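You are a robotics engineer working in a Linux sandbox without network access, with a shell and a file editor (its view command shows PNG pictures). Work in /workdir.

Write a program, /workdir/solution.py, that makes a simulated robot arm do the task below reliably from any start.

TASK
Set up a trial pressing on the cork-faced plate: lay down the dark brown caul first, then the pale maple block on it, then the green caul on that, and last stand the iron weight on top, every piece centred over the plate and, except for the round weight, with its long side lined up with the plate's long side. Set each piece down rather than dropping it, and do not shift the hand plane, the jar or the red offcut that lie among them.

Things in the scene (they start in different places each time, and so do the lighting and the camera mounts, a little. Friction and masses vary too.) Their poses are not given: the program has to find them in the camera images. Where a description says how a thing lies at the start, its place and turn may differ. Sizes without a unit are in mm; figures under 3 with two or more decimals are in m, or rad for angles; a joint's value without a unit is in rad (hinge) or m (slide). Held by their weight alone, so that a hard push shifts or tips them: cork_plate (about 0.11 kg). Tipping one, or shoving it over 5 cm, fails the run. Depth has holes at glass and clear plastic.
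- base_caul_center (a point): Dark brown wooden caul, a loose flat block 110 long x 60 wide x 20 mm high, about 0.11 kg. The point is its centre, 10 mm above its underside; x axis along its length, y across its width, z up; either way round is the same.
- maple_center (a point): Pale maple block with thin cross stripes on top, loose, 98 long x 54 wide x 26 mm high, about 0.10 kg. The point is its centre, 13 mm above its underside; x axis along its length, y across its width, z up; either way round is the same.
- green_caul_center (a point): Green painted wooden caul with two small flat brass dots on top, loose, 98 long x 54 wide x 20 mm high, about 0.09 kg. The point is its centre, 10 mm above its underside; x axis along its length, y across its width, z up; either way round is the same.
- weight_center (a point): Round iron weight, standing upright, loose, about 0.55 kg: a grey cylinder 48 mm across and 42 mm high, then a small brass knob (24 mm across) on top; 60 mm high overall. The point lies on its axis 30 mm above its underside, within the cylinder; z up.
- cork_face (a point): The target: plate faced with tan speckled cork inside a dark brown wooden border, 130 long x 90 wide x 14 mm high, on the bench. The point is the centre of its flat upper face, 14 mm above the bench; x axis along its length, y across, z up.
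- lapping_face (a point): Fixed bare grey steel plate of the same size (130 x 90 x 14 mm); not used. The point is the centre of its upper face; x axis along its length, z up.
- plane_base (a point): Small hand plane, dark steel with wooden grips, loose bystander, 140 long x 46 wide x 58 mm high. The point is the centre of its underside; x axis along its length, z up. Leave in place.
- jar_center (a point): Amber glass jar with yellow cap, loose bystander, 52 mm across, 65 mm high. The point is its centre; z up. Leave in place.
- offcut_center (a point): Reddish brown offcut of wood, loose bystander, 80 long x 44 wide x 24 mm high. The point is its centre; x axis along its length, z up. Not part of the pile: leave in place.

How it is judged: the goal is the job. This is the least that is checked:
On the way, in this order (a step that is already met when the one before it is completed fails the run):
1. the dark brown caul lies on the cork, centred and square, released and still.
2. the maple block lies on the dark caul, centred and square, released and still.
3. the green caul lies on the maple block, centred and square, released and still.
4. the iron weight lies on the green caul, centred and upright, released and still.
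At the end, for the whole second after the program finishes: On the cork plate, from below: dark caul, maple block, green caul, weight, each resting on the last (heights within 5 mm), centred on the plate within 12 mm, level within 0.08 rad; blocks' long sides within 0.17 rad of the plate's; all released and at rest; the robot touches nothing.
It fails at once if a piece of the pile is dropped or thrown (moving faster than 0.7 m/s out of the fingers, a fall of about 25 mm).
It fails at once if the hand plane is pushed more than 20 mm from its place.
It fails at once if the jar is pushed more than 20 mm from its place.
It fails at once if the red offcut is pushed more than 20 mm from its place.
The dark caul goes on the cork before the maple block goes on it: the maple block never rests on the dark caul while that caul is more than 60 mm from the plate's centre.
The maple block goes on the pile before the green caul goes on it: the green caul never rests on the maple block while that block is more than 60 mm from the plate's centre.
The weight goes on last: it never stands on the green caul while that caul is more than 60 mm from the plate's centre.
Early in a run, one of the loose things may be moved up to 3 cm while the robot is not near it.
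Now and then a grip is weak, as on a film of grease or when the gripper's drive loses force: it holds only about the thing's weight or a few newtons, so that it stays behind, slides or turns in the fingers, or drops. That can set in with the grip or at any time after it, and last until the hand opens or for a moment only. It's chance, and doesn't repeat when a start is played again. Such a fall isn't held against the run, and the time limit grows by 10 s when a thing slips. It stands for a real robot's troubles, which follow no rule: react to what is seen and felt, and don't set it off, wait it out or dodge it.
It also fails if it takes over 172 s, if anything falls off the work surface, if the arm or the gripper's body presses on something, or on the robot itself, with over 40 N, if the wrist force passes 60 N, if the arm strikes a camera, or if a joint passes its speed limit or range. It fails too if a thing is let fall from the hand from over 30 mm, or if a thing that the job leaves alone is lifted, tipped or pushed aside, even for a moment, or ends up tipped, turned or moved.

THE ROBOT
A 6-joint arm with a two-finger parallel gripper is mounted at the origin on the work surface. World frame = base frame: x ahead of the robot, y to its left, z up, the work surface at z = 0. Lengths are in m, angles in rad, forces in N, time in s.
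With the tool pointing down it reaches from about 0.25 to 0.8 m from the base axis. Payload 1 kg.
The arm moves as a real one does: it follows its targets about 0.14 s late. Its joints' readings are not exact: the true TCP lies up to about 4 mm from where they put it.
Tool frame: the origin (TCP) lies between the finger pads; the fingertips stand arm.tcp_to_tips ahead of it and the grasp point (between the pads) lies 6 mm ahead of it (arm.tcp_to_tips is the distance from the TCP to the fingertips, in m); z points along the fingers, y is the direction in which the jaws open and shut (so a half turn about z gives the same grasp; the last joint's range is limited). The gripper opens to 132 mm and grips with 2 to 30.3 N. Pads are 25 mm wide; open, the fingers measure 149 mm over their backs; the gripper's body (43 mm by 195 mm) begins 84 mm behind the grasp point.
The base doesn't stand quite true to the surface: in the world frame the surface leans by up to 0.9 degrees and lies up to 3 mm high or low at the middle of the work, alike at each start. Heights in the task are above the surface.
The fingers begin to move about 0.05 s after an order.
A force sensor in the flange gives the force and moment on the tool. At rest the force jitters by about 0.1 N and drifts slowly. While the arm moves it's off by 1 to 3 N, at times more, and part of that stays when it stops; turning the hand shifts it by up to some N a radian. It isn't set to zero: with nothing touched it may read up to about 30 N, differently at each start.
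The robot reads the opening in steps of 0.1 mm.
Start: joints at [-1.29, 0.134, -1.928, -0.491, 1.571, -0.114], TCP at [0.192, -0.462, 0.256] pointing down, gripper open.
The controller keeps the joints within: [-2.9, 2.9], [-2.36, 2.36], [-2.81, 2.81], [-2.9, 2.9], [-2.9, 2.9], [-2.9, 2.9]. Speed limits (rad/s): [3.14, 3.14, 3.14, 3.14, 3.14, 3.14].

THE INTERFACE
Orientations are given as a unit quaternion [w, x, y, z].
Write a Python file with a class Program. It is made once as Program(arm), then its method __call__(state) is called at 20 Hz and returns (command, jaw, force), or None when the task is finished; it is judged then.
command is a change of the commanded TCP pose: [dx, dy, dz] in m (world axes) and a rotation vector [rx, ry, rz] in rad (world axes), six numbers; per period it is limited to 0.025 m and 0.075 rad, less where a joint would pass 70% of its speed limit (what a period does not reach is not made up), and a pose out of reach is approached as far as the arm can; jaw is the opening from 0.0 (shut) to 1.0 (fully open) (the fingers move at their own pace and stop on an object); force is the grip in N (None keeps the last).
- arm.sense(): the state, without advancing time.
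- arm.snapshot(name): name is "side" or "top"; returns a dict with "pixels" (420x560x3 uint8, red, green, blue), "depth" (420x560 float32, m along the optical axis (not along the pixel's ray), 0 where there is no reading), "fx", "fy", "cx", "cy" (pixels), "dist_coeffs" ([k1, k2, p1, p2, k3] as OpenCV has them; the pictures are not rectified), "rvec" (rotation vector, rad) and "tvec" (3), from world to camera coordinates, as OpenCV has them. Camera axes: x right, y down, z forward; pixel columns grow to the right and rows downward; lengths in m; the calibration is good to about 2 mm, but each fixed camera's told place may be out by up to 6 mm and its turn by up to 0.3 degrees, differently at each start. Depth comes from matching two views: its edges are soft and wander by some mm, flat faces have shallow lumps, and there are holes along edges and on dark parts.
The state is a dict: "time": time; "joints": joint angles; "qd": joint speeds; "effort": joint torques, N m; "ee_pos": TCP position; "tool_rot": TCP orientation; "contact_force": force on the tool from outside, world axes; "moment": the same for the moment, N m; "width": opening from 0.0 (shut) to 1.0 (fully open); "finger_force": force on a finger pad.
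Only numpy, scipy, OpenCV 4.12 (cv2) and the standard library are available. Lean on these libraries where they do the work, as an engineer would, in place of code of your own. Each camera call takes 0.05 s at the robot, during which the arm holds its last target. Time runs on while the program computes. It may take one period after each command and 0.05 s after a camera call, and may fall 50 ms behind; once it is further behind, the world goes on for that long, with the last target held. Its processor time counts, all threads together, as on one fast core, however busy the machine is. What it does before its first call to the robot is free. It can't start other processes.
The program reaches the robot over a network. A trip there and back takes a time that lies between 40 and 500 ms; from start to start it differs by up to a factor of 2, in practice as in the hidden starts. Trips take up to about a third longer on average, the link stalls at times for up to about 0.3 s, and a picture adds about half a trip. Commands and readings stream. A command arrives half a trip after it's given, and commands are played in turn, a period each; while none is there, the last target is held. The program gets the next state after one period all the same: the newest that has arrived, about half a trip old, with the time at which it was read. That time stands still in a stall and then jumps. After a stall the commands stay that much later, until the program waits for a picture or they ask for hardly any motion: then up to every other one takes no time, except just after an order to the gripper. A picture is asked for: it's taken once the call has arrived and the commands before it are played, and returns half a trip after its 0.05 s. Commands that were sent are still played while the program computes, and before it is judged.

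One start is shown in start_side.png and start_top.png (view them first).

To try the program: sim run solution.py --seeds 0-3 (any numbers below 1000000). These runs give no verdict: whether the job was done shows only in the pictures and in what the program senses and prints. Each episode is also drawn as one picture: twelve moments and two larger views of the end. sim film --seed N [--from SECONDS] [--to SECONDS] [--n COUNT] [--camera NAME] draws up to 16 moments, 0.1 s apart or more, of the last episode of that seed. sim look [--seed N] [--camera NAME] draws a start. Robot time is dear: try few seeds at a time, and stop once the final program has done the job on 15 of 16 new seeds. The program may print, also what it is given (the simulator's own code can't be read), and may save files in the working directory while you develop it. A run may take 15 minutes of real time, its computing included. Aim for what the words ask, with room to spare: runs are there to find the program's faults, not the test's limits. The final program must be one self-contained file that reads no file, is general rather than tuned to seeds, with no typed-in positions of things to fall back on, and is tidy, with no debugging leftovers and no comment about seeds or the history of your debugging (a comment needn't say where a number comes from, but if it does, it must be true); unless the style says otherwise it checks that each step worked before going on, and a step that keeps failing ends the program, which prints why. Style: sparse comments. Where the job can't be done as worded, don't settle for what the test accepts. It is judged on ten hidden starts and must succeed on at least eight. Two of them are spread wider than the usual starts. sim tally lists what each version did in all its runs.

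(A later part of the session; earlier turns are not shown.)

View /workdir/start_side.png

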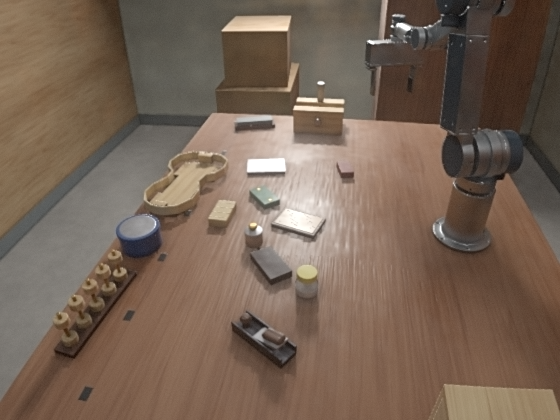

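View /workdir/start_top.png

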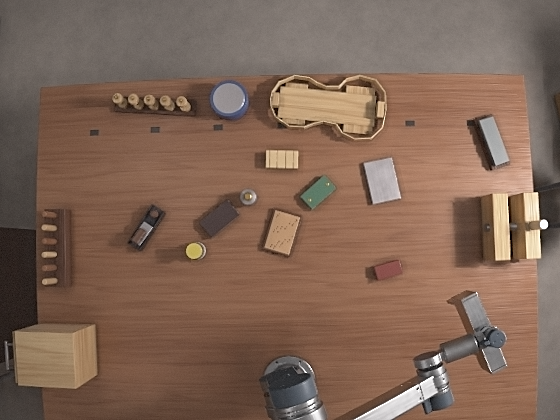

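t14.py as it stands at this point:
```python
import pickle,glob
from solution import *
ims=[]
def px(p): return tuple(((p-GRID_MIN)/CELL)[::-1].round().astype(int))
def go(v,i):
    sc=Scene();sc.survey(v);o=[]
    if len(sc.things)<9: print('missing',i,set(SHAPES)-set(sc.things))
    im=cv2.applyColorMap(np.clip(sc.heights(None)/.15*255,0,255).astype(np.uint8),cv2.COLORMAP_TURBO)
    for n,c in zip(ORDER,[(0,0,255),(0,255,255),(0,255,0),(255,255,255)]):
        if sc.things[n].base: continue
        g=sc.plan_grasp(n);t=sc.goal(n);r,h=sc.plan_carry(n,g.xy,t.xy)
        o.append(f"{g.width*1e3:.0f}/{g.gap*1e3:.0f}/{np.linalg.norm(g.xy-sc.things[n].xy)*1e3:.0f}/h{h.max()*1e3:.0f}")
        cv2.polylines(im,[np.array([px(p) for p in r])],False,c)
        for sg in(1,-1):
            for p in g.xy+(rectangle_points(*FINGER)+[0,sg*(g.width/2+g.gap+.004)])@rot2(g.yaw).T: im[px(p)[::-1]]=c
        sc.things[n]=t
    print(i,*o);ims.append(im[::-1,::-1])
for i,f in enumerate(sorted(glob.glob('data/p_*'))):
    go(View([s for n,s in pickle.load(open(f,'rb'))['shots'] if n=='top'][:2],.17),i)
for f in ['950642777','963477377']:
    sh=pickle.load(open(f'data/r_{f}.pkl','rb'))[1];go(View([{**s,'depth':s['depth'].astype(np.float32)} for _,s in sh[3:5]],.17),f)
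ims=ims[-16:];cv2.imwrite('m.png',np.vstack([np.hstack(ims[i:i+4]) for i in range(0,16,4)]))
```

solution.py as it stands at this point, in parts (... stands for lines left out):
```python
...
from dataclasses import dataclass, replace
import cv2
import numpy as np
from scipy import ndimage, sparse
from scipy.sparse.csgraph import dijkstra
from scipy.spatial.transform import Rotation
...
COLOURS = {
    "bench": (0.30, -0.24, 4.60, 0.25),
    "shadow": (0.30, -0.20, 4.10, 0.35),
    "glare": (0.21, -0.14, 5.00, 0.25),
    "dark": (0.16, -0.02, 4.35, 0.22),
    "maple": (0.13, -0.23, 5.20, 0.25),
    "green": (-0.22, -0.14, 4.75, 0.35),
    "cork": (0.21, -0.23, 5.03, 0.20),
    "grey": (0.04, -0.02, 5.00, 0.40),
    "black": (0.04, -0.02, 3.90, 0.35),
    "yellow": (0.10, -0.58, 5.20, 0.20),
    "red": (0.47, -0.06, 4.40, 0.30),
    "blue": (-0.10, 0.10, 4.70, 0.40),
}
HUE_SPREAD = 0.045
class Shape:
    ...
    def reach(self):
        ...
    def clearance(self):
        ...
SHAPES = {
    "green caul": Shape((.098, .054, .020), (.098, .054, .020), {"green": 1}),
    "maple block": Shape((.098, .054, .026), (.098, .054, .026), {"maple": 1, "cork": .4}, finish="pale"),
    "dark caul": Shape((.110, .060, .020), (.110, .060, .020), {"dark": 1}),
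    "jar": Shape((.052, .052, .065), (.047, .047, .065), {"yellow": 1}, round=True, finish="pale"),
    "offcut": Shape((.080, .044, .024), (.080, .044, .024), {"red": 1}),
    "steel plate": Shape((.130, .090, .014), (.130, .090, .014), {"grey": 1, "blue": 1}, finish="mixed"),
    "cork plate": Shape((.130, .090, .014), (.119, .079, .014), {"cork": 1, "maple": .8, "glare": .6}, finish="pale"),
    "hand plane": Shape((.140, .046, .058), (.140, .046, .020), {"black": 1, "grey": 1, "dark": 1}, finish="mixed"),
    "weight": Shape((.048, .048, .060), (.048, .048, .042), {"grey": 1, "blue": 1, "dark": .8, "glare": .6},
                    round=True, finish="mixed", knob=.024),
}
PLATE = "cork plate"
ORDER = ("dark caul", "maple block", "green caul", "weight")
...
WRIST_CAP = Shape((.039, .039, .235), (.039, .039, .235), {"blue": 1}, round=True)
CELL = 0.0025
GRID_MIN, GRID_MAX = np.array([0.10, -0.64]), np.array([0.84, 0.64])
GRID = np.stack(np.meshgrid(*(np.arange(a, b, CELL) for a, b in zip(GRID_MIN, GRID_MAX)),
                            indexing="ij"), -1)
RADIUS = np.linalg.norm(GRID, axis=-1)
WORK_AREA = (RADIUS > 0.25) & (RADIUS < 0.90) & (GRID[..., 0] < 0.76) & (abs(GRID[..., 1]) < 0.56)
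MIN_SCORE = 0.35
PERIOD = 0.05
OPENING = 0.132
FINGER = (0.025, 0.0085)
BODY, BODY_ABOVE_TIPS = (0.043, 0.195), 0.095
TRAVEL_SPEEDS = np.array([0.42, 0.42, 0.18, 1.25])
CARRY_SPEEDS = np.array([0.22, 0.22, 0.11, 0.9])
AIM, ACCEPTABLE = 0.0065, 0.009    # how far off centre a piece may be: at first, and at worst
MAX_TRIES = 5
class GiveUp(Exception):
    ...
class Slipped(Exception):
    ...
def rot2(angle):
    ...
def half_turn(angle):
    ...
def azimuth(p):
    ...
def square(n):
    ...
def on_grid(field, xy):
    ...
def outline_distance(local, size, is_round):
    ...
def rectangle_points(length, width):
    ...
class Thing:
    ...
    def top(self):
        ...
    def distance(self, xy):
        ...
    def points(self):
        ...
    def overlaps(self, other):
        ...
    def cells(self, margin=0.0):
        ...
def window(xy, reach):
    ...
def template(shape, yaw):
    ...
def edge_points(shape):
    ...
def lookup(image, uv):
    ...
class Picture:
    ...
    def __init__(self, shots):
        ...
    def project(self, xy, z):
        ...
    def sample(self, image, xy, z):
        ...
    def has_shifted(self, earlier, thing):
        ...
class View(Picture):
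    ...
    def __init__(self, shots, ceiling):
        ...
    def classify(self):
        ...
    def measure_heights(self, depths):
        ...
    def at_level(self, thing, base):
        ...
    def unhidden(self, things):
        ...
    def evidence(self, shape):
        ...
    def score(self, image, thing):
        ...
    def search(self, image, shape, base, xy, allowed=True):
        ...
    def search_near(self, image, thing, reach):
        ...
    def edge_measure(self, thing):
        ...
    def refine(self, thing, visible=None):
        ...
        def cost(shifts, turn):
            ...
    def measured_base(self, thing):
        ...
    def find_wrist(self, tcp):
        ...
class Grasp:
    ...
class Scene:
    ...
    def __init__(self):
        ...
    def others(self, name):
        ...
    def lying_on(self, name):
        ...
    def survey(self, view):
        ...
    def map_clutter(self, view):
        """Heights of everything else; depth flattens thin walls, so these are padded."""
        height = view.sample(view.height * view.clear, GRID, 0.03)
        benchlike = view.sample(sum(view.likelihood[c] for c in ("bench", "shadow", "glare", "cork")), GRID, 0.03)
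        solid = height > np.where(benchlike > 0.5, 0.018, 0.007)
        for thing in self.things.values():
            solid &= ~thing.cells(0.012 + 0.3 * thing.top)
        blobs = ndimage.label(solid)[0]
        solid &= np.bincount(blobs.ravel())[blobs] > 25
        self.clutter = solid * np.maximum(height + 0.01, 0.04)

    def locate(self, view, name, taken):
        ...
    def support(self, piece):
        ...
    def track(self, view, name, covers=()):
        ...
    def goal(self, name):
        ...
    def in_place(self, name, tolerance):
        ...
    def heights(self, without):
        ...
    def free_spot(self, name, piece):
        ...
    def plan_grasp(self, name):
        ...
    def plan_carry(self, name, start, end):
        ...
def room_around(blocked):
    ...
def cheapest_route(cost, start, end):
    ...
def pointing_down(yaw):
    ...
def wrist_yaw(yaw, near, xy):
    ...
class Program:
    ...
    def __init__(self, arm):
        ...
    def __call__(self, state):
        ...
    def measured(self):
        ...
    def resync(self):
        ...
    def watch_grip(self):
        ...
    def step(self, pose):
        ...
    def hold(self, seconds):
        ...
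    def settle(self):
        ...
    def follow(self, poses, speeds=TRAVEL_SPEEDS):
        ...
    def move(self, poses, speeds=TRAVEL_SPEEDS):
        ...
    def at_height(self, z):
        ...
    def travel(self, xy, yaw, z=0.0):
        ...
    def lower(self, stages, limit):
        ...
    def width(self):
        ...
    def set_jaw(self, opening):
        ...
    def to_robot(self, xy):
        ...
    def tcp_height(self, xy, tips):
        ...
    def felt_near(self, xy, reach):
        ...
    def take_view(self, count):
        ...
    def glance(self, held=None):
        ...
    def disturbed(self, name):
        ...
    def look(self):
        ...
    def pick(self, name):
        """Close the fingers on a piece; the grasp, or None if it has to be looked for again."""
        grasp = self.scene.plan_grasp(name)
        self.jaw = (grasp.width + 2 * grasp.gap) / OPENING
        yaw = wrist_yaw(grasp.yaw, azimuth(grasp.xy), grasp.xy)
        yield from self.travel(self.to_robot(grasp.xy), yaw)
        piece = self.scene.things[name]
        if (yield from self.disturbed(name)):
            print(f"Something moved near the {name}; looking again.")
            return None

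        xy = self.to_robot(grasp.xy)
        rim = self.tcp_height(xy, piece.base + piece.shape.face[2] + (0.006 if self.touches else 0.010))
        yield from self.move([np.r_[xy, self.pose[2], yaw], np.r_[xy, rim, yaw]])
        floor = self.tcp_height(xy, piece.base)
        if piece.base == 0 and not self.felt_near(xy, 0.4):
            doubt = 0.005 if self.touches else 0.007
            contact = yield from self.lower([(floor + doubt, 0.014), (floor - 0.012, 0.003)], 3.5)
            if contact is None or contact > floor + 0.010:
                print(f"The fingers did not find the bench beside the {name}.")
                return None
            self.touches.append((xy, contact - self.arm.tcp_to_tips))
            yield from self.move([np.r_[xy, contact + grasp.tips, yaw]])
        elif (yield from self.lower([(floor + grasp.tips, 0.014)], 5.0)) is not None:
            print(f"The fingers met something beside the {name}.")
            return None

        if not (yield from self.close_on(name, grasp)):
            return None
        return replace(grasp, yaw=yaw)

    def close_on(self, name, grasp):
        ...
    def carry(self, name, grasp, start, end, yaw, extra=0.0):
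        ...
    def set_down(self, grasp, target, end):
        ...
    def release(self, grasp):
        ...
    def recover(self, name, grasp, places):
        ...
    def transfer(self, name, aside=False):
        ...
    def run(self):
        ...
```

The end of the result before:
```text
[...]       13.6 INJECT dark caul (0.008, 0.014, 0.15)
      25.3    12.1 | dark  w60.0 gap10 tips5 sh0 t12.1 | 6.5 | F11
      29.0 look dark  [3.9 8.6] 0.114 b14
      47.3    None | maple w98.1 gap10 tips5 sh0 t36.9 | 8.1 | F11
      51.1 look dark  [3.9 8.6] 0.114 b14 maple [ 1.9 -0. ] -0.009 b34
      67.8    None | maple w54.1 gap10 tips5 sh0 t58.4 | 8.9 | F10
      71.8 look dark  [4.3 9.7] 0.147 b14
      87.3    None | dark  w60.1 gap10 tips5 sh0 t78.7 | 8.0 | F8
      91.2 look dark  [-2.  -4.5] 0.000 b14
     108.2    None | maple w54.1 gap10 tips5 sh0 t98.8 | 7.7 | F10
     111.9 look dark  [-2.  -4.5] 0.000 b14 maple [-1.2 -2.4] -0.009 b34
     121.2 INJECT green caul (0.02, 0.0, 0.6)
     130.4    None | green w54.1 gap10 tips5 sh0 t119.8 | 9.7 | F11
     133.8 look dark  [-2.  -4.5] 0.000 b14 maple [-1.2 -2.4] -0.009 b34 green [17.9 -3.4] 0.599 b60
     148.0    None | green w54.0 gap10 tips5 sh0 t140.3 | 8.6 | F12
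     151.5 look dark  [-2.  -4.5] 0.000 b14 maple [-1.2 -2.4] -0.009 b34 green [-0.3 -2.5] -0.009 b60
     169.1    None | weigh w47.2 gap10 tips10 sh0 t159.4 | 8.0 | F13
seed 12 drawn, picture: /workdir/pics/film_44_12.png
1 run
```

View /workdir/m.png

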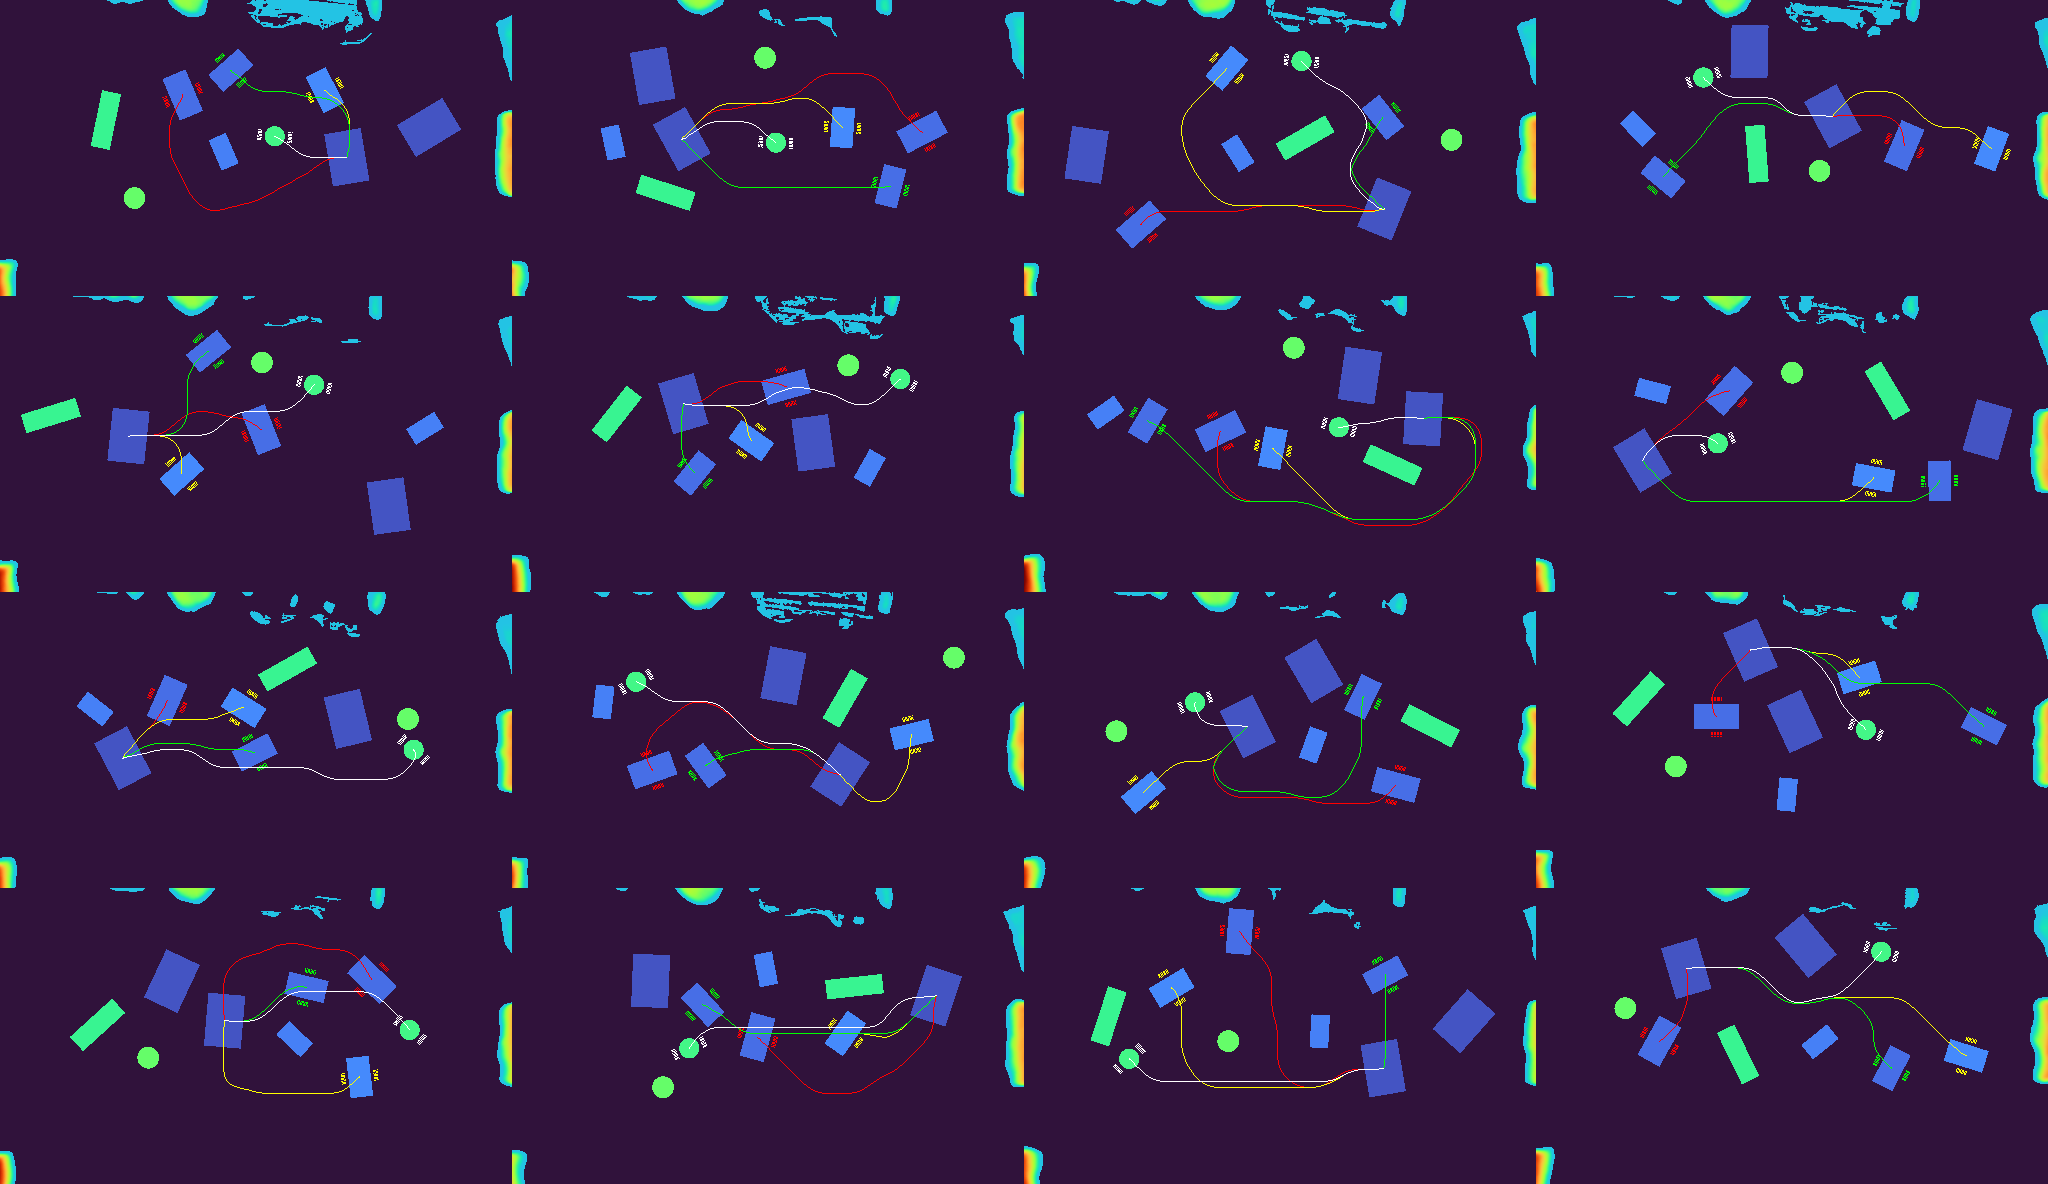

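```bash
cd /workdir; python3 - <<'E'
s=open('solution.py').read()
def rep(a,b):
    global s
    assert s.count(a)==1,a
    s=s.replace(a,b)
def block(a,b,new):
    global s
    i=s.index(a);j=s.index(b,i);s=s[:i]+new+s[j:]
block("        benchlike = view","        self.clutter = solid",'''        for thing in self.things.values():
            height[thing.cells(0.012 + 0.3 * thing.top)] = 0
        solid = ndimage.binary_propagation(ndimage.binary_opening(height > 0.016), mask=height > 0.008)
''')
rep("0.003)], 3.5)","0.003)], 4.5)")
open('solution.py','w').write(s)
E
python3 t14.py | grep -v "60/10/0.*54/10/0.*54/10/0.*48/10/0/h117"; cat solution.py; awk 'length>120' solution.py
```

View /workdir/m.png

```text
"""Stack dark caul, maple block, green caul and iron weight on the cork-faced plate."""
from dataclasses import dataclass, replace

import cv2
import numpy as np
from scipy import ndimage, sparse
from scipy.sparse.csgraph import dijkstra
from scipy.spatial.transform import Rotation

# Colours as (log R/G, log B/G, log G, spread of log G).
COLOURS = {
    "bench": (0.30, -0.24, 4.60, 0.25),
    "shadow": (0.30, -0.20, 4.10, 0.35),
    "glare": (0.21, -0.14, 5.00, 0.25),
    "dark": (0.16, -0.02, 4.35, 0.22),
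    "maple": (0.13, -0.23, 5.20, 0.25),
    "green": (-0.22, -0.14, 4.75, 0.35),
    "cork": (0.21, -0.23, 5.03, 0.20),
    "grey": (0.04, -0.02, 5.00, 0.40),
    "black": (0.04, -0.02, 3.90, 0.35),
    "yellow": (0.10, -0.58, 5.20, 0.20),
    "red": (0.47, -0.06, 4.40, 0.30),
    "blue": (-0.10, 0.10, 4.70, 0.40),
}
HUE_SPREAD = 0.045


@dataclass(frozen=True)
class Shape:
    size: tuple          # length, width, height
    face: tuple          # length, width and height of the face the top camera sees
    colours: dict        # how much each colour speaks for that face
    round: bool = False
    finish: str = "plain"    # "plain": one even colour, "pale": lighter than its border, or "mixed"
    knob: float = 0.0    # diameter of a differently coloured centre

    @property
    def reach(self):
        """Radius that the piece and the fingers on it sweep."""
        return max(np.hypot(*self.size[:2]) / 2, 0.04)

    @property
    def clearance(self):
        """Room kept under a carried piece: more than it can slide down in the fingers."""
        return min(self.face[2] + 0.002, 0.037)


SHAPES = {
    "green caul": Shape((.098, .054, .020), (.098, .054, .020), {"green": 1}),
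    "maple block": Shape((.098, .054, .026), (.098, .054, .026), {"maple": 1, "cork": .4}, finish="pale"),
    "dark caul": Shape((.110, .060, .020), (.110, .060, .020), {"dark": 1}),
    "jar": Shape((.052, .052, .065), (.047, .047, .065), {"yellow": 1}, round=True, finish="pale"),
    "offcut": Shape((.080, .044, .024), (.080, .044, .024), {"red": 1}),
    "steel plate": Shape((.130, .090, .014), (.130, .090, .014), {"grey": 1, "blue": 1}, finish="mixed"),
    "cork plate": Shape((.130, .090, .014), (.119, .079, .014), {"cork": 1, "maple": .8, "glare": .6}, finish="pale"),
    "hand plane": Shape((.140, .046, .058), (.140, .046, .020), {"black": 1, "grey": 1, "dark": 1}, finish="mixed"),
    "weight": Shape((.048, .048, .060), (.048, .048, .042), {"grey": 1, "blue": 1, "dark": .8, "glare": .6},
                    round=True, finish="mixed", knob=.024),
}
PLATE = "cork plate"
ORDER = ("dark caul", "maple block", "green caul", "weight")
# The round blue cap on the last joint, on the tool axis; its height is above the TCP.
WRIST_CAP = Shape((.039, .039, .235), (.039, .039, .235), {"blue": 1}, round=True)

CELL = 0.0025
GRID_MIN, GRID_MAX = np.array([0.10, -0.64]), np.array([0.84, 0.64])
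GRID = np.stack(np.meshgrid(*(np.arange(a, b, CELL) for a, b in zip(GRID_MIN, GRID_MAX)),
                            indexing="ij"), -1)
RADIUS = np.linalg.norm(GRID, axis=-1)
WORK_AREA = (RADIUS > 0.25) & (RADIUS < 0.90) & (GRID[..., 0] < 0.76) & (abs(GRID[..., 1]) < 0.56)
MIN_SCORE = 0.35

PERIOD = 0.05
OPENING = 0.132
FINGER = (0.025, 0.0085)
BODY, BODY_ABOVE_TIPS = (0.043, 0.195), 0.095
TRAVEL_SPEEDS = np.array([0.42, 0.42, 0.18, 1.25])
CARRY_SPEEDS = np.array([0.22, 0.22, 0.11, 0.9])
AIM, ACCEPTABLE = 0.0065, 0.009    # how far off centre a piece may be: at first, and at worst
MAX_TRIES = 5


class GiveUp(Exception):
    pass


class Slipped(Exception):
    pass


def rot2(angle):
    c, s = np.cos(angle), np.sin(angle)
    return np.array([[c, -s], [s, c]])


def half_turn(angle):
    return (angle + np.pi / 2) % np.pi - np.pi / 2


def azimuth(p):
    return np.arctan2(p[1], p[0])


def square(n):
    """Integer offsets out to n in both directions."""
    return np.moveaxis(np.mgrid[-n:n + 1, -n:n + 1], 0, -1)


def on_grid(field, xy):
    cells = np.moveaxis((xy - GRID_MIN) / CELL, -1, 0)
    return ndimage.map_coordinates(field, cells, order=1, mode="nearest")


def outline_distance(local, size, is_round):
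    """Signed distance from a centred outline, negative inside."""
    if is_round:
        return np.linalg.norm(local, axis=-1) - size[0] / 2
    d = abs(local) - np.array(size[:2]) / 2
    return np.linalg.norm(np.maximum(d, 0), axis=-1) + np.minimum(d.max(-1), 0)


def rectangle_points(length, width):
    xs, ys = (np.linspace(-s / 2, s / 2, int(s / 0.004) + 2) for s in (length, width))
    return np.stack(np.meshgrid(xs, ys), -1).reshape(-1, 2)


@dataclass(frozen=True)
class Thing:
    """Pose as the top camera tells it; base is the underside's height above the bench."""
    shape: Shape
    xy: np.ndarray
    yaw: float = 0.0
    base: float = 0.0

    @property
    def top(self):
        return self.base + self.shape.size[2]

    def distance(self, xy):
        return outline_distance((xy - self.xy) @ rot2(self.yaw), self.shape.size, self.shape.round)

    def points(self):
        points = self.xy + rectangle_points(*self.shape.size[:2]) @ rot2(self.yaw).T
        return points[self.distance(points) < 1e-4]

    def overlaps(self, other):
        return other.distance(self.points()).min() < -0.003

    def cells(self, margin=0.0):
        near = window(self.xy, self.shape.size[0] + margin)
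        mask = np.zeros(RADIUS.shape, bool)
        mask[near] = self.distance(GRID[near]) < margin
        return mask


def window(xy, reach):
    low = np.maximum((xy - reach - GRID_MIN) / CELL, 0).astype(int)
    high = np.maximum((xy + reach - GRID_MIN) / CELL, 0).astype(int) + 1
    return np.s_[low[0]:high[0], low[1]:high[1]]


def template(shape, yaw):
    """Weights that score 1 for the shape's colour on its face and none around it."""
    rim = 0.008
    n = int((np.hypot(*shape.face[:2]) / 2 + rim) / CELL) + 1
    local = square(n) * CELL @ rot2(yaw)
    d = outline_distance(local, shape.face, shape.round)
    knob = np.linalg.norm(local, axis=-1) < shape.knob / 2
    inside, outside = (d < 0) & ~knob, (d > 0) & (d < rim)
    kernel = inside / inside.sum() - outside / outside.sum()
    if shape.knob:
        kernel += (outside / outside.sum() - knob / knob.sum()) / 2
    return (kernel / 2).astype(np.float32)


def edge_points(shape):
    """Points on the outline of the visible face, and their outward normals."""
    length, width = shape.face[:2]
    if shape.round:
        angles = np.linspace(0, 2 * np.pi, 48, endpoint=False)
        normals = np.c_[np.cos(angles), np.sin(angles)]
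        return normals * length / 2, normals
    along = np.linspace(-0.46, 0.46, 24)[:, None]
    sides = np.array([[1, 0], [-1, 0], [0, 1], [0, -1]])
    points = np.vstack([(n / 2 + along * n[::-1]) * (length, width) for n in sides])
    return points, np.repeat(sides, len(along), 0)


def lookup(image, uv):
    return cv2.remap(image, uv, None, cv2.INTER_LINEAR)


class Picture:
    """The mean of some snapshots from one camera, as brightness and two colour channels."""

    def __init__(self, shots):
        shot = shots[0]
        self.focal = np.array([shot["fx"], shot["fy"]])
        self.centre = np.array([shot["cx"], shot["cy"]])
        self.distortion = np.array(shot["dist_coeffs"], float)
        self.matrix = np.array([[shot["fx"], 0, shot["cx"]], [0, shot["fy"], shot["cy"]], [0, 0, 1]])
        self.rvec, self.tvec = np.array(shot["rvec"], float), np.array(shot["tvec"], float)
        self.rotation = cv2.Rodrigues(self.rvec)[0]
        self.origin = -self.rotation.T @ self.tvec
        r, g, b = cv2.split(np.log(np.mean([s["pixels"] for s in shots], 0, dtype=np.float32) + 8))
        self.channels = (g, 2 * (r - g), 2 * (b - g))

    def project(self, xy, z):
        p = xy @ self.rotation[:, :2].T + z * self.rotation[:, 2] + self.tvec
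        x, y = p[..., 0] / p[..., 2], p[..., 1] / p[..., 2]
        k1, k2, p1, p2, k3 = self.distortion
        r2 = x * x + y * y
        radial = 1 + r2 * (k1 + r2 * (k2 + r2 * k3))
        distorted = np.stack([x * radial + 2 * p1 * x * y + p2 * (r2 + 2 * x * x),
                              y * radial + 2 * p2 * x * y + p1 * (r2 + 2 * y * y)], -1)
        return (distorted * self.focal + self.centre).astype(np.float32)

    def sample(self, image, xy, z):
        uv = self.project(xy, z)
        return lookup(image, uv if uv.ndim == 3 else uv[None]).reshape(xy.shape[:-1])

    def has_shifted(self, earlier, thing):
        """Whether the thing's look in an earlier picture fits better away from where it was."""
        play, half = 16, int(thing.shape.reach / CELL)
        xy = thing.xy + square(half + play) * CELL
        z = thing.base + thing.shape.face[2]
        then, now = (np.dstack([p.sample(c, xy, z) * w for c, w in zip(p.channels, (1, 2, 2))])
                     for p in (earlier, self))
        match = cv2.matchTemplate(now, then[play:-play, play:-play], cv2.TM_CCOEFF_NORMED)
        unmoved = match[play - 1:play + 2, play - 1:play + 2].max()
        return match.max() > max(unmoved + 0.03, 0.5)


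class View(Picture):
    """A picture from the top camera; whatever is above the ceiling counts as the arm."""

    def __init__(self, shots, ceiling):
        super().__init__(shots)
        self.classify()
        self.measure_heights([s["depth"] for s in shots])
        arm = (self.height > ceiling).astype(np.uint8)
        self.clear = 1 - cv2.dilate(arm, np.ones((9, 9), np.uint8)).astype(np.float32)

    def classify(self):
        light, red, blue = self.channels
        cost = np.stack([((red / 2 - rg) ** 2 + (blue / 2 - bg) ** 2) / HUE_SPREAD ** 2 + ((light - g) / spread) ** 2
                         for rg, bg, g, spread in COLOURS.values()])
        odds = np.exp(-np.minimum(cost - cost.min(0), 40) / 2)
        self.likelihood = dict(zip(COLOURS, odds / odds.sum(0)))

    def measure_heights(self, depths):
        total = cv2.GaussianBlur(np.sum(depths, 0), (0, 0), 1.2)
        count = cv2.GaussianBlur(np.sum(np.array(depths) > 0, 0, dtype=np.float32), (0, 0), 1.2)
        depth = total / np.maximum(count, 1e-6)
        uv = np.indices(depth.shape, np.float32)[::-1].reshape(2, -1).T
        rays = cv2.undistortPoints(uv[:, None].copy(), self.matrix, self.distortion).reshape(*depth.shape, 2)
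        x, y, z = np.moveaxis((np.dstack([rays * depth[..., None], depth]) - self.tvec) @ self.rotation, -1, 0)
        bench = ((self.likelihood["bench"] > 0.5) & (abs(z) < 0.03)
                 & (abs(y) < 0.55) & (x > 0.12) & (x < 0.72))
        plane = np.linalg.lstsq(np.c_[x[bench], y[bench], np.ones(bench.sum())], z[bench], rcond=None)[0]
        self.slope = plane[:2]
        self.height = (z - plane[0] * x - plane[1] * y - plane[2]).astype(np.float32)

    def at_level(self, thing, base):
        """The same image position, for a thing lying at another height."""
        drop = self.origin[2] - thing.shape.face[2]
        scale = (drop - base) / (drop - thing.base)
        return replace(thing, xy=self.origin[:2] + (thing.xy - self.origin[:2]) * scale, base=base)

    def unhidden(self, things):
        mask = self.clear.copy()
        for thing in things:
            uv = np.vstack([self.project(thing.points(), z) for z in (thing.base, thing.top)])
            cv2.fillConvexPoly(mask, cv2.convexHull(np.rint(uv).astype(np.int32)), 0)
        return mask

    def evidence(self, shape):
        """Per pixel, from +1 where the shape's colour shows to -1 where another does."""
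        return 2 * sum(w * self.likelihood[c] for c, w in shape.colours.items()) - 1

    def score(self, image, thing):
        kernel = template(thing.shape, thing.yaw)
        n = len(kernel) // 2
        xy = thing.xy + square(n) * CELL
        return float((self.sample(image, xy, thing.base + thing.shape.face[2]) * kernel).sum())

    def search(self, image, shape, base, xy, allowed=True):
        """Best template match over the grid xy."""
        plan = self.sample(image, xy, base + shape.face[2])
        best, found = -np.inf, None
        for yaw in [0.0] if shape.round else np.arange(0, np.pi, np.pi / 18):
            scores = np.where(allowed, cv2.filter2D(plan, -1, template(shape, yaw),
                                                    borderType=cv2.BORDER_CONSTANT), -1)
            peak = np.unravel_index(scores.argmax(), scores.shape)
            if scores[peak] > best:
                best, found = scores[peak], Thing(shape, xy[peak], yaw, base)
        return found

    def search_near(self, image, thing, reach):
        n = int((reach + thing.shape.size[0] * 0.7) / CELL)
        offsets = square(n) * CELL
        return self.search(image, thing.shape, thing.base, thing.xy + offsets,
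                           np.linalg.norm(offsets, axis=-1) < reach)

    def edge_measure(self, thing):
        """A function that rates pixels just inside and outside an outline as the thing's edge."""
        light = self.channels[0]
        if thing.shape.finish == "pale":
            return lambda a, b: np.tanh(2 * (lookup(light, a) - lookup(light, b)))
        if thing.shape.finish == "mixed":
            return lambda a, b: np.tanh(2 * np.linalg.norm([lookup(c, a) - lookup(c, b) for c in self.channels], axis=0))
        middle, z = thing.xy + (thing.points() - thing.xy) * 0.8, thing.base + thing.shape.face[2]
        showing = self.sample(self.evidence(thing.shape), middle, z) > 0
        if showing.sum() > 10:
            middle = middle[showing]
        off = [c - np.median(self.sample(c, middle, z)) for c in self.channels]
        alike = np.exp(-((8 * off[0]) ** 2 + (3 * off[1]) ** 2 + (3 * off[2]) ** 2) / 2)
        # A darker surround may be a shadow's or another thing's edge, so it counts for less.
        unlike = (1 - alike + np.clip(off[0] / 0.6, 0, 1)) / 2
        return lambda a, b: lookup(alike, a) * lookup(unlike, b)

    def refine(self, thing, visible=None):
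        """Fit the outline to the edges in the picture."""
        measure = self.edge_measure(thing)
        points, normals = edge_points(thing.shape)
        inward, outward = (0.0035, 0.001) if thing.shape.finish == "plain" else (0.002, 0.002)
        local = np.stack([points - normals * inward, points + normals * outward])
        z = thing.base + thing.shape.face[2]
        weights = 1.0
        if visible is not None:
            weights = self.sample(visible, thing.xy + local @ rot2(thing.yaw).T, z).min(0)

        def cost(shifts, turn):
            inside, outside = self.project(thing.xy + (local @ rot2(thing.yaw + turn).T)[:, None] + shifts[:, None], z)
            return 200 * (shifts ** 2).sum(1) - np.mean(measure(inside, outside) * weights, 1)

        shift, turn = np.zeros(2), 0.0
        for step, count in ((0.002, 4), (0.0007, 2), (0.00025, 2)):
            shifts = shift + square(count).reshape(-1, 2) * step
            turns = [0.0] if thing.shape.round else turn + np.arange(-3, 4) * step * 20
            costs = np.array([cost(shifts, t) for t in turns])
< truncated lines 342-584 >
...ured()
        if self.pose is not None:
            pose[3] = self.pose[3] + half_turn(pose[3] - self.pose[3])
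        self.pose = pose

    def watch_grip(self):
        if self.held_width is None or self.state["finger_force"] >= self.least_force:
            self.firm_at = self.state["time"]
        if self.held_width is not None:
            if abs(self.width() - self.held_width) > 0.005 or self.state["time"] > self.firm_at + 0.6:
                raise Slipped

    def step(self, pose):
        self.watch_grip()
        attitude = pointing_down(pose[3])
        command = np.r_[pose[:3] - self.pose[:3], (attitude * self.attitude.inv()).as_rotvec()]
        self.pose, self.attitude = np.array(pose), attitude
        yield command

    def hold(self, seconds):
        until = self.state["time"] + seconds
        while self.state["time"] < until:
            yield from self.step(self.pose)

    def settle(self):
        """Wait for the arm to stop, then take its measured pose as the commanded one."""
        began = self.state["time"]
        yield from self.hold(0.3)
        while self.state["time"] < began + 2.0:
            there = np.linalg.norm(self.state["ee_pos"] - self.pose[:3]) < 0.002
            if np.abs(self.state["qd"]).max() < 0.015 and (there or self.state["time"] > began + 1.0):
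                break
            yield from self.step(self.pose)
        self.resync()

    def follow(self, poses, speeds=TRAVEL_SPEEDS):
        poses = np.vstack([self.pose, *poses])
        times = np.r_[0, np.cumsum(np.linalg.norm(np.diff(poses, axis=0) / speeds, axis=1) + 1e-6)]
        ticks = np.arange(-3, times[-1] / PERIOD + 4) * PERIOD
        path = np.stack([np.interp(ticks, times, column) for column in poses.T], 1)
        for pose in ndimage.uniform_filter1d(path, 7, axis=0, mode="nearest")[1:]:
            yield from self.step(pose)

    def move(self, poses, speeds=TRAVEL_SPEEDS):
        yield from self.follow(poses, speeds)
        yield from self.settle()

    def at_height(self, z):
        return np.r_[self.pose[:2], z, self.pose[3]]

    def travel(self, xy, yaw, z=0.0):
        """Rise clear of everything, then swing round the base to xy."""
        clear = max([0.07] + [t.top for t in self.scene.things.values()]) + 0.035 + self.arm.tcp_to_tips
        x, y, height, turn = self.at_height(max(clear, self.pose[2]))
        polar = np.linspace([np.hypot(x, y), azimuth((x, y)), height, turn],
                            [np.hypot(*xy), azimuth(xy), max(z, clear), yaw], 20)
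        r, angle = polar[:, 0], polar[:, 1]
        yield from self.move(np.c_[r * np.cos(angle), r * np.sin(angle), polar[:, 2:]])

    def lower(self, stages, limit):
        """Descend through (height, speed) stages; the TCP height at contact, or None."""
        unloaded = []
        for _ in range(3):
            unloaded.append(self.state["contact_force"][2])
            yield from self.step(self.pose)
        heights = [self.pose[2]]
        for z, speed in stages:
            while heights[-1] > z:
                heights.append(max(z, heights[-1] - speed * PERIOD))
        heights += heights[-1:] * 8
        while heights:
            if self.state["contact_force"][2] - np.mean(unloaded) > limit:
                contact = self.state["ee_pos"][2]
                yield from self.step(self.at_height(min(contact + 0.001, self.pose[2] + 0.02)))
                return contact
            yield from self.step(self.at_height(heights.pop(0)) if self.fresh else self.pose)
        return None

    def width(self):
        return self.state["width"] * OPENING

    def set_jaw(self, opening):
        """Order the fingers and wait until they have arrived or stopped on something."""
        self.jaw = float(np.clip(opening / OPENING, 0, 1))
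        began = self.state["time"]
        while abs(self.width() - self.jaw * OPENING) > 0.001 and self.state["time"] < began + 3.0:
            before = self.width()
            yield from self.hold(0.12)
            if abs(self.width() - before) < 0.0003 and self.state["time"] > began + 0.7:
                break

    # Relating the camera to the robot.

    def to_robot(self, xy):
        places, errors = (np.array(column) for column in zip(*self.sightings))
        spread = np.linalg.norm(errors - np.median(errors, 0), axis=1)
        weights = 1 / (0.12 ** 2 + ((places - xy) ** 2).sum(1)) ** 2 / (1 + (spread / 0.007) ** 8)
        return xy - np.average(errors, 0, weights)

    def tcp_height(self, xy, tips):
        """TCP height that puts the fingertips `tips` above the bench."""
        place, z = min(self.touches or [(np.array([0.5, 0.0]), 0.0)], key=lambda t: np.linalg.norm(t[0] - xy))
        return z + self.slope @ (xy - place) + tips + self.arm.tcp_to_tips

    def felt_near(self, xy, reach):
        return any(np.linalg.norm(place - xy) < reach for place, _ in self.touches)

    def take_view(self, count):
        tcp = np.array(self.state["ee_pos"])
        view = View([self.arm.snapshot("top") for _ in range(count)], min(tcp[2] + 0.06, 0.17))
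        seen = view.find_wrist(tcp)
        if seen is not None:
            self.sightings.append((tcp[:2], seen - tcp[:2]))
        return view

    def glance(self, held=None):
        """Check the scene with the hand over it; the names of the things that have moved."""
        view = self.take_view(1)
        moved = [name for name in list(self.scene.things)
                 if self.scene.track(view, name, [held] if held else [])]
        yield from self.hold(PERIOD)
        return moved

    def disturbed(self, name):
        """Whether a piece or a neighbour has moved since the survey.

        The hand hides them from above, so the side camera gets a say, once for each thing.
        """
        things = self.scene.things
        side = Picture([self.arm.snapshot("side")])
        moved = yield from self.glance()
        near = {n for n in things if things[n].distance(things[name].points()).min() < 0.06}
        shifted = {n for n in near - self.doubted if side.has_shifted(self.side, things[n])}
        self.doubted |= shifted
        return bool(shifted or near.intersection(moved))

    def look(self):
        """Survey the bench, from further parking places if something is not in sight."""
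        for attempt, angle in enumerate((np.clip(azimuth(self.pose), -0.5, 0.5), -1.0, 1.0)):
            if attempt or self.scene.things:
                yield from self.travel(rot2(angle) @ (0.30, 0), angle, 0.21)
            self.side = Picture([self.arm.snapshot("side")])
            view = self.take_view(2)
            self.scene.survey(view)
            self.slope = view.slope
            yield from self.hold(PERIOD)
            missing = [name for name in (PLATE, *ORDER) if name not in self.scene.things]
            if self.sightings and not missing:
                return
        raise GiveUp(f"cannot see the {missing[0]} in a pose it can be used in" if missing
                     else "cannot find the wrist in the picture")

    # The job.

    def pick(self, name):
        """Close the fingers on a piece; the grasp, or None if it has to be looked for again."""
        grasp = self.scene.plan_grasp(name)
        self.jaw = (grasp.width + 2 * grasp.gap) / OPENING
        yaw = wrist_yaw(grasp.yaw, azimuth(grasp.xy), grasp.xy)
        yield from self.travel(self.to_robot(grasp.xy), yaw)
        piece = self.scene.things[name]
        if (yield from self.disturbed(name)):
            print(f"Something moved near the {name}; looking again.")
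            return None

        xy = self.to_robot(grasp.xy)
        rim = self.tcp_height(xy, piece.base + piece.shape.face[2] + (0.006 if self.touches else 0.010))
        yield from self.move([np.r_[xy, self.pose[2], yaw], np.r_[xy, rim, yaw]])
        floor = self.tcp_height(xy, piece.base)
        if piece.base == 0 and not self.felt_near(xy, 0.4):
            doubt = 0.005 if self.touches else 0.007
            contact = yield from self.lower([(floor + doubt, 0.014), (floor - 0.012, 0.003)], 4.5)
            if contact is None or contact > floor + 0.010:
                print(f"The fingers did not find the bench beside the {name}.")
                return None
            self.touches.append((xy, contact - self.arm.tcp_to_tips))
            yield from self.move([np.r_[xy, contact + grasp.tips, yaw]])
        elif (yield from self.lower([(floor + grasp.tips, 0.014)], 5.0)) is not None:
            print(f"The fingers met something beside the {name}.")
            return None

        if not (yield from self.close_on(name, grasp)):
            return None
        return replace(grasp, yaw=yaw)

    def close_on(self, name, grasp):
        self.force = 25.0 if name == "weight" else 14.0
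        for _ in range(3):
            yield from self.set_jaw(0.0)
            width, force = self.width(), self.state["finger_force"]
            fits = abs(width - grasp.width) < 0.005
            if fits and force > self.force / 2:
                self.held_width, self.least_force = width, self.force / 3
                return True
            print(f"Poor grip on the {name}: {width * 1000:.0f} mm, {force:.0f} N.")
            yield from self.set_jaw(max(width, grasp.width) + 2 * grasp.gap)
            if not fits:
                break
        return False

    def carry(self, name, grasp, start, end, yaw, extra=0.0):
        """Take the held piece to just above `end`."""
        route, heights = self.scene.plan_carry(name, start, end)
        route = [self.to_robot(xy) for xy in route]
        heights = [self.tcp_height(xy, h + grasp.tips + extra) for xy, h in zip(route, heights)]
        heights[0] = max(heights[0], self.pose[2])
        turns = np.linspace(self.pose[3], yaw, len(route))
        yield from self.move([self.at_height(heights[0]), np.c_[route, heights, turns]], CARRY_SPEEDS)

    def set_down(self, grasp, target, end):
        """Lower the held piece until it bears on its support, and let go."""
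        xy, yaw = self.to_robot(end), self.pose[3]
        rest = self.tcp_height(xy, target.base + grasp.tips)
        if self.pose[2] > rest + target.shape.clearance + 0.005 or np.linalg.norm(xy - self.pose[:2]) > 0.001:
            yield from self.move([np.r_[xy, self.pose[2], yaw], np.r_[xy, rest + target.shape.clearance, yaw]],
                                 CARRY_SPEEDS)
        felt = self.felt_near(xy, 0.2)
        # Pressing this hard also levels a piece that has turned in the fingers.
        contact = yield from self.lower([(rest + (0.004 if felt else 0.007), 0.014), (rest - 0.009, 0.004)], 7.0)
        if contact is not None and not felt and abs(contact - rest) < 0.006:
            self.touches.append((xy, self.tcp_height(xy, 0) - self.arm.tcp_to_tips + contact - rest))
        yield from self.release(grasp)

    def release(self, grasp):
        self.held_width = None
        yield from self.hold(0.2)
        yield from self.set_jaw(grasp.width + 0.012)

    def recover(self, name, grasp, places):
        """After a slip, put down whatever still hangs in the fingers, as near as can be."""
        while True:
            self.held_width, self.least_force = None, 0.0
            height = np.clip(self.state["ee_pos"][2] + 0.001, self.pose[2], self.pose[2] + 0.02)
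            yield from self.step(self.at_height(height))
            yield from self.settle()
            if self.width() < 0.010:
                return
            self.held_width = self.width()
            here = 2 * self.pose[:2] - self.to_robot(self.pose[:2])
            place = next((p for p in places if np.linalg.norm(p.xy - here) < 0.02), None)
            try:
                if place is None:
                    place = self.scene.free_spot(name, replace(places[0], xy=here))
                    if np.linalg.norm(place.xy - here) > 0.005:
                        yaw = wrist_yaw(self.pose[3], self.pose[3], place.xy)
                        yield from self.carry(name, grasp, here, place.xy, yaw, extra=0.02)
                rest = self.tcp_height(self.pose[:2], place.base + grasp.tips)
                if self.pose[2] > rest + 0.065:
                    yield from self.move([self.at_height(rest + 0.06)], CARRY_SPEEDS)
                yield from self.lower([(rest - 0.003, 0.012)], 7.0)
                yield from self.release(grasp)
                return
            except Slipped:
                print(f"The {name} slipped again.")

    def transfer(self, name, aside=False):
        """One try at moving a piece onto the pile, or off it; True if it was set down there."""
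        grasp = yield from self.pick(name)
        if grasp is None:
            return False
        piece = self.scene.things.pop(name)
        places = [replace(piece, xy=grasp.xy)]
        try:
            yield from self.glance(piece)
            target = self.scene.free_spot(name, piece) if aside else self.scene.goal(name)
            turn = azimuth(target.xy) - azimuth(piece.xy) if piece.shape.round else target.yaw - piece.yaw
            yaw = wrist_yaw(grasp.yaw + turn, grasp.yaw, target.xy)
            end = target.xy + rot2(yaw - grasp.yaw) @ (grasp.xy - piece.xy)
            places.append(replace(target, xy=end))
            # Straight up first, so that a piece that stays behind is noticed on the spot.
            yield from self.move([self.at_height(self.pose[2] + piece.shape.clearance)], CARRY_SPEEDS)
            yield from self.carry(name, grasp, grasp.xy, end, yaw)
            yield from self.glance(replace(target, base=target.base + target.shape.clearance))
            yield from self.set_down(grasp, target, end)
        except Slipped:
            print(f"The {name} slipped.")
            yield from self.recover(name, grasp, places)
            return False
        self.scene.things[name] = target
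        return True

    def run(self):
        self.resync()
        scene = self.scene
        tries, placings, tolerance = (dict.fromkeys(ORDER, value) for value in (0, 0, AIM))
        while True:
            yield from self.look()
            for name in ORDER:
                if not scene.in_place(name, tolerance[name]):
                    break
                tolerance[name] = ACCEPTABLE
            else:
                print("The pile is complete.")
                return
            if tries[name] == MAX_TRIES:
                raise GiveUp(f"the {name} is still not in place after {MAX_TRIES} tries")
            tries[name] += 1
            in_the_way = [n for n in scene.lying_on(name) if n in ORDER]
            if in_the_way:
                yield from self.transfer(max(in_the_way, key=lambda n: scene.things[n].base), aside=True)
            else:
                placings[name] += yield from self.transfer(name)
                if placings[name] > 1:
                    tolerance[name] = ACCEPTABLE
            return lambda a, b: np.tanh(2 * np.linalg.norm([lookup(c, a) - lookup(c, b) for c in self.channels], axis=0))
```

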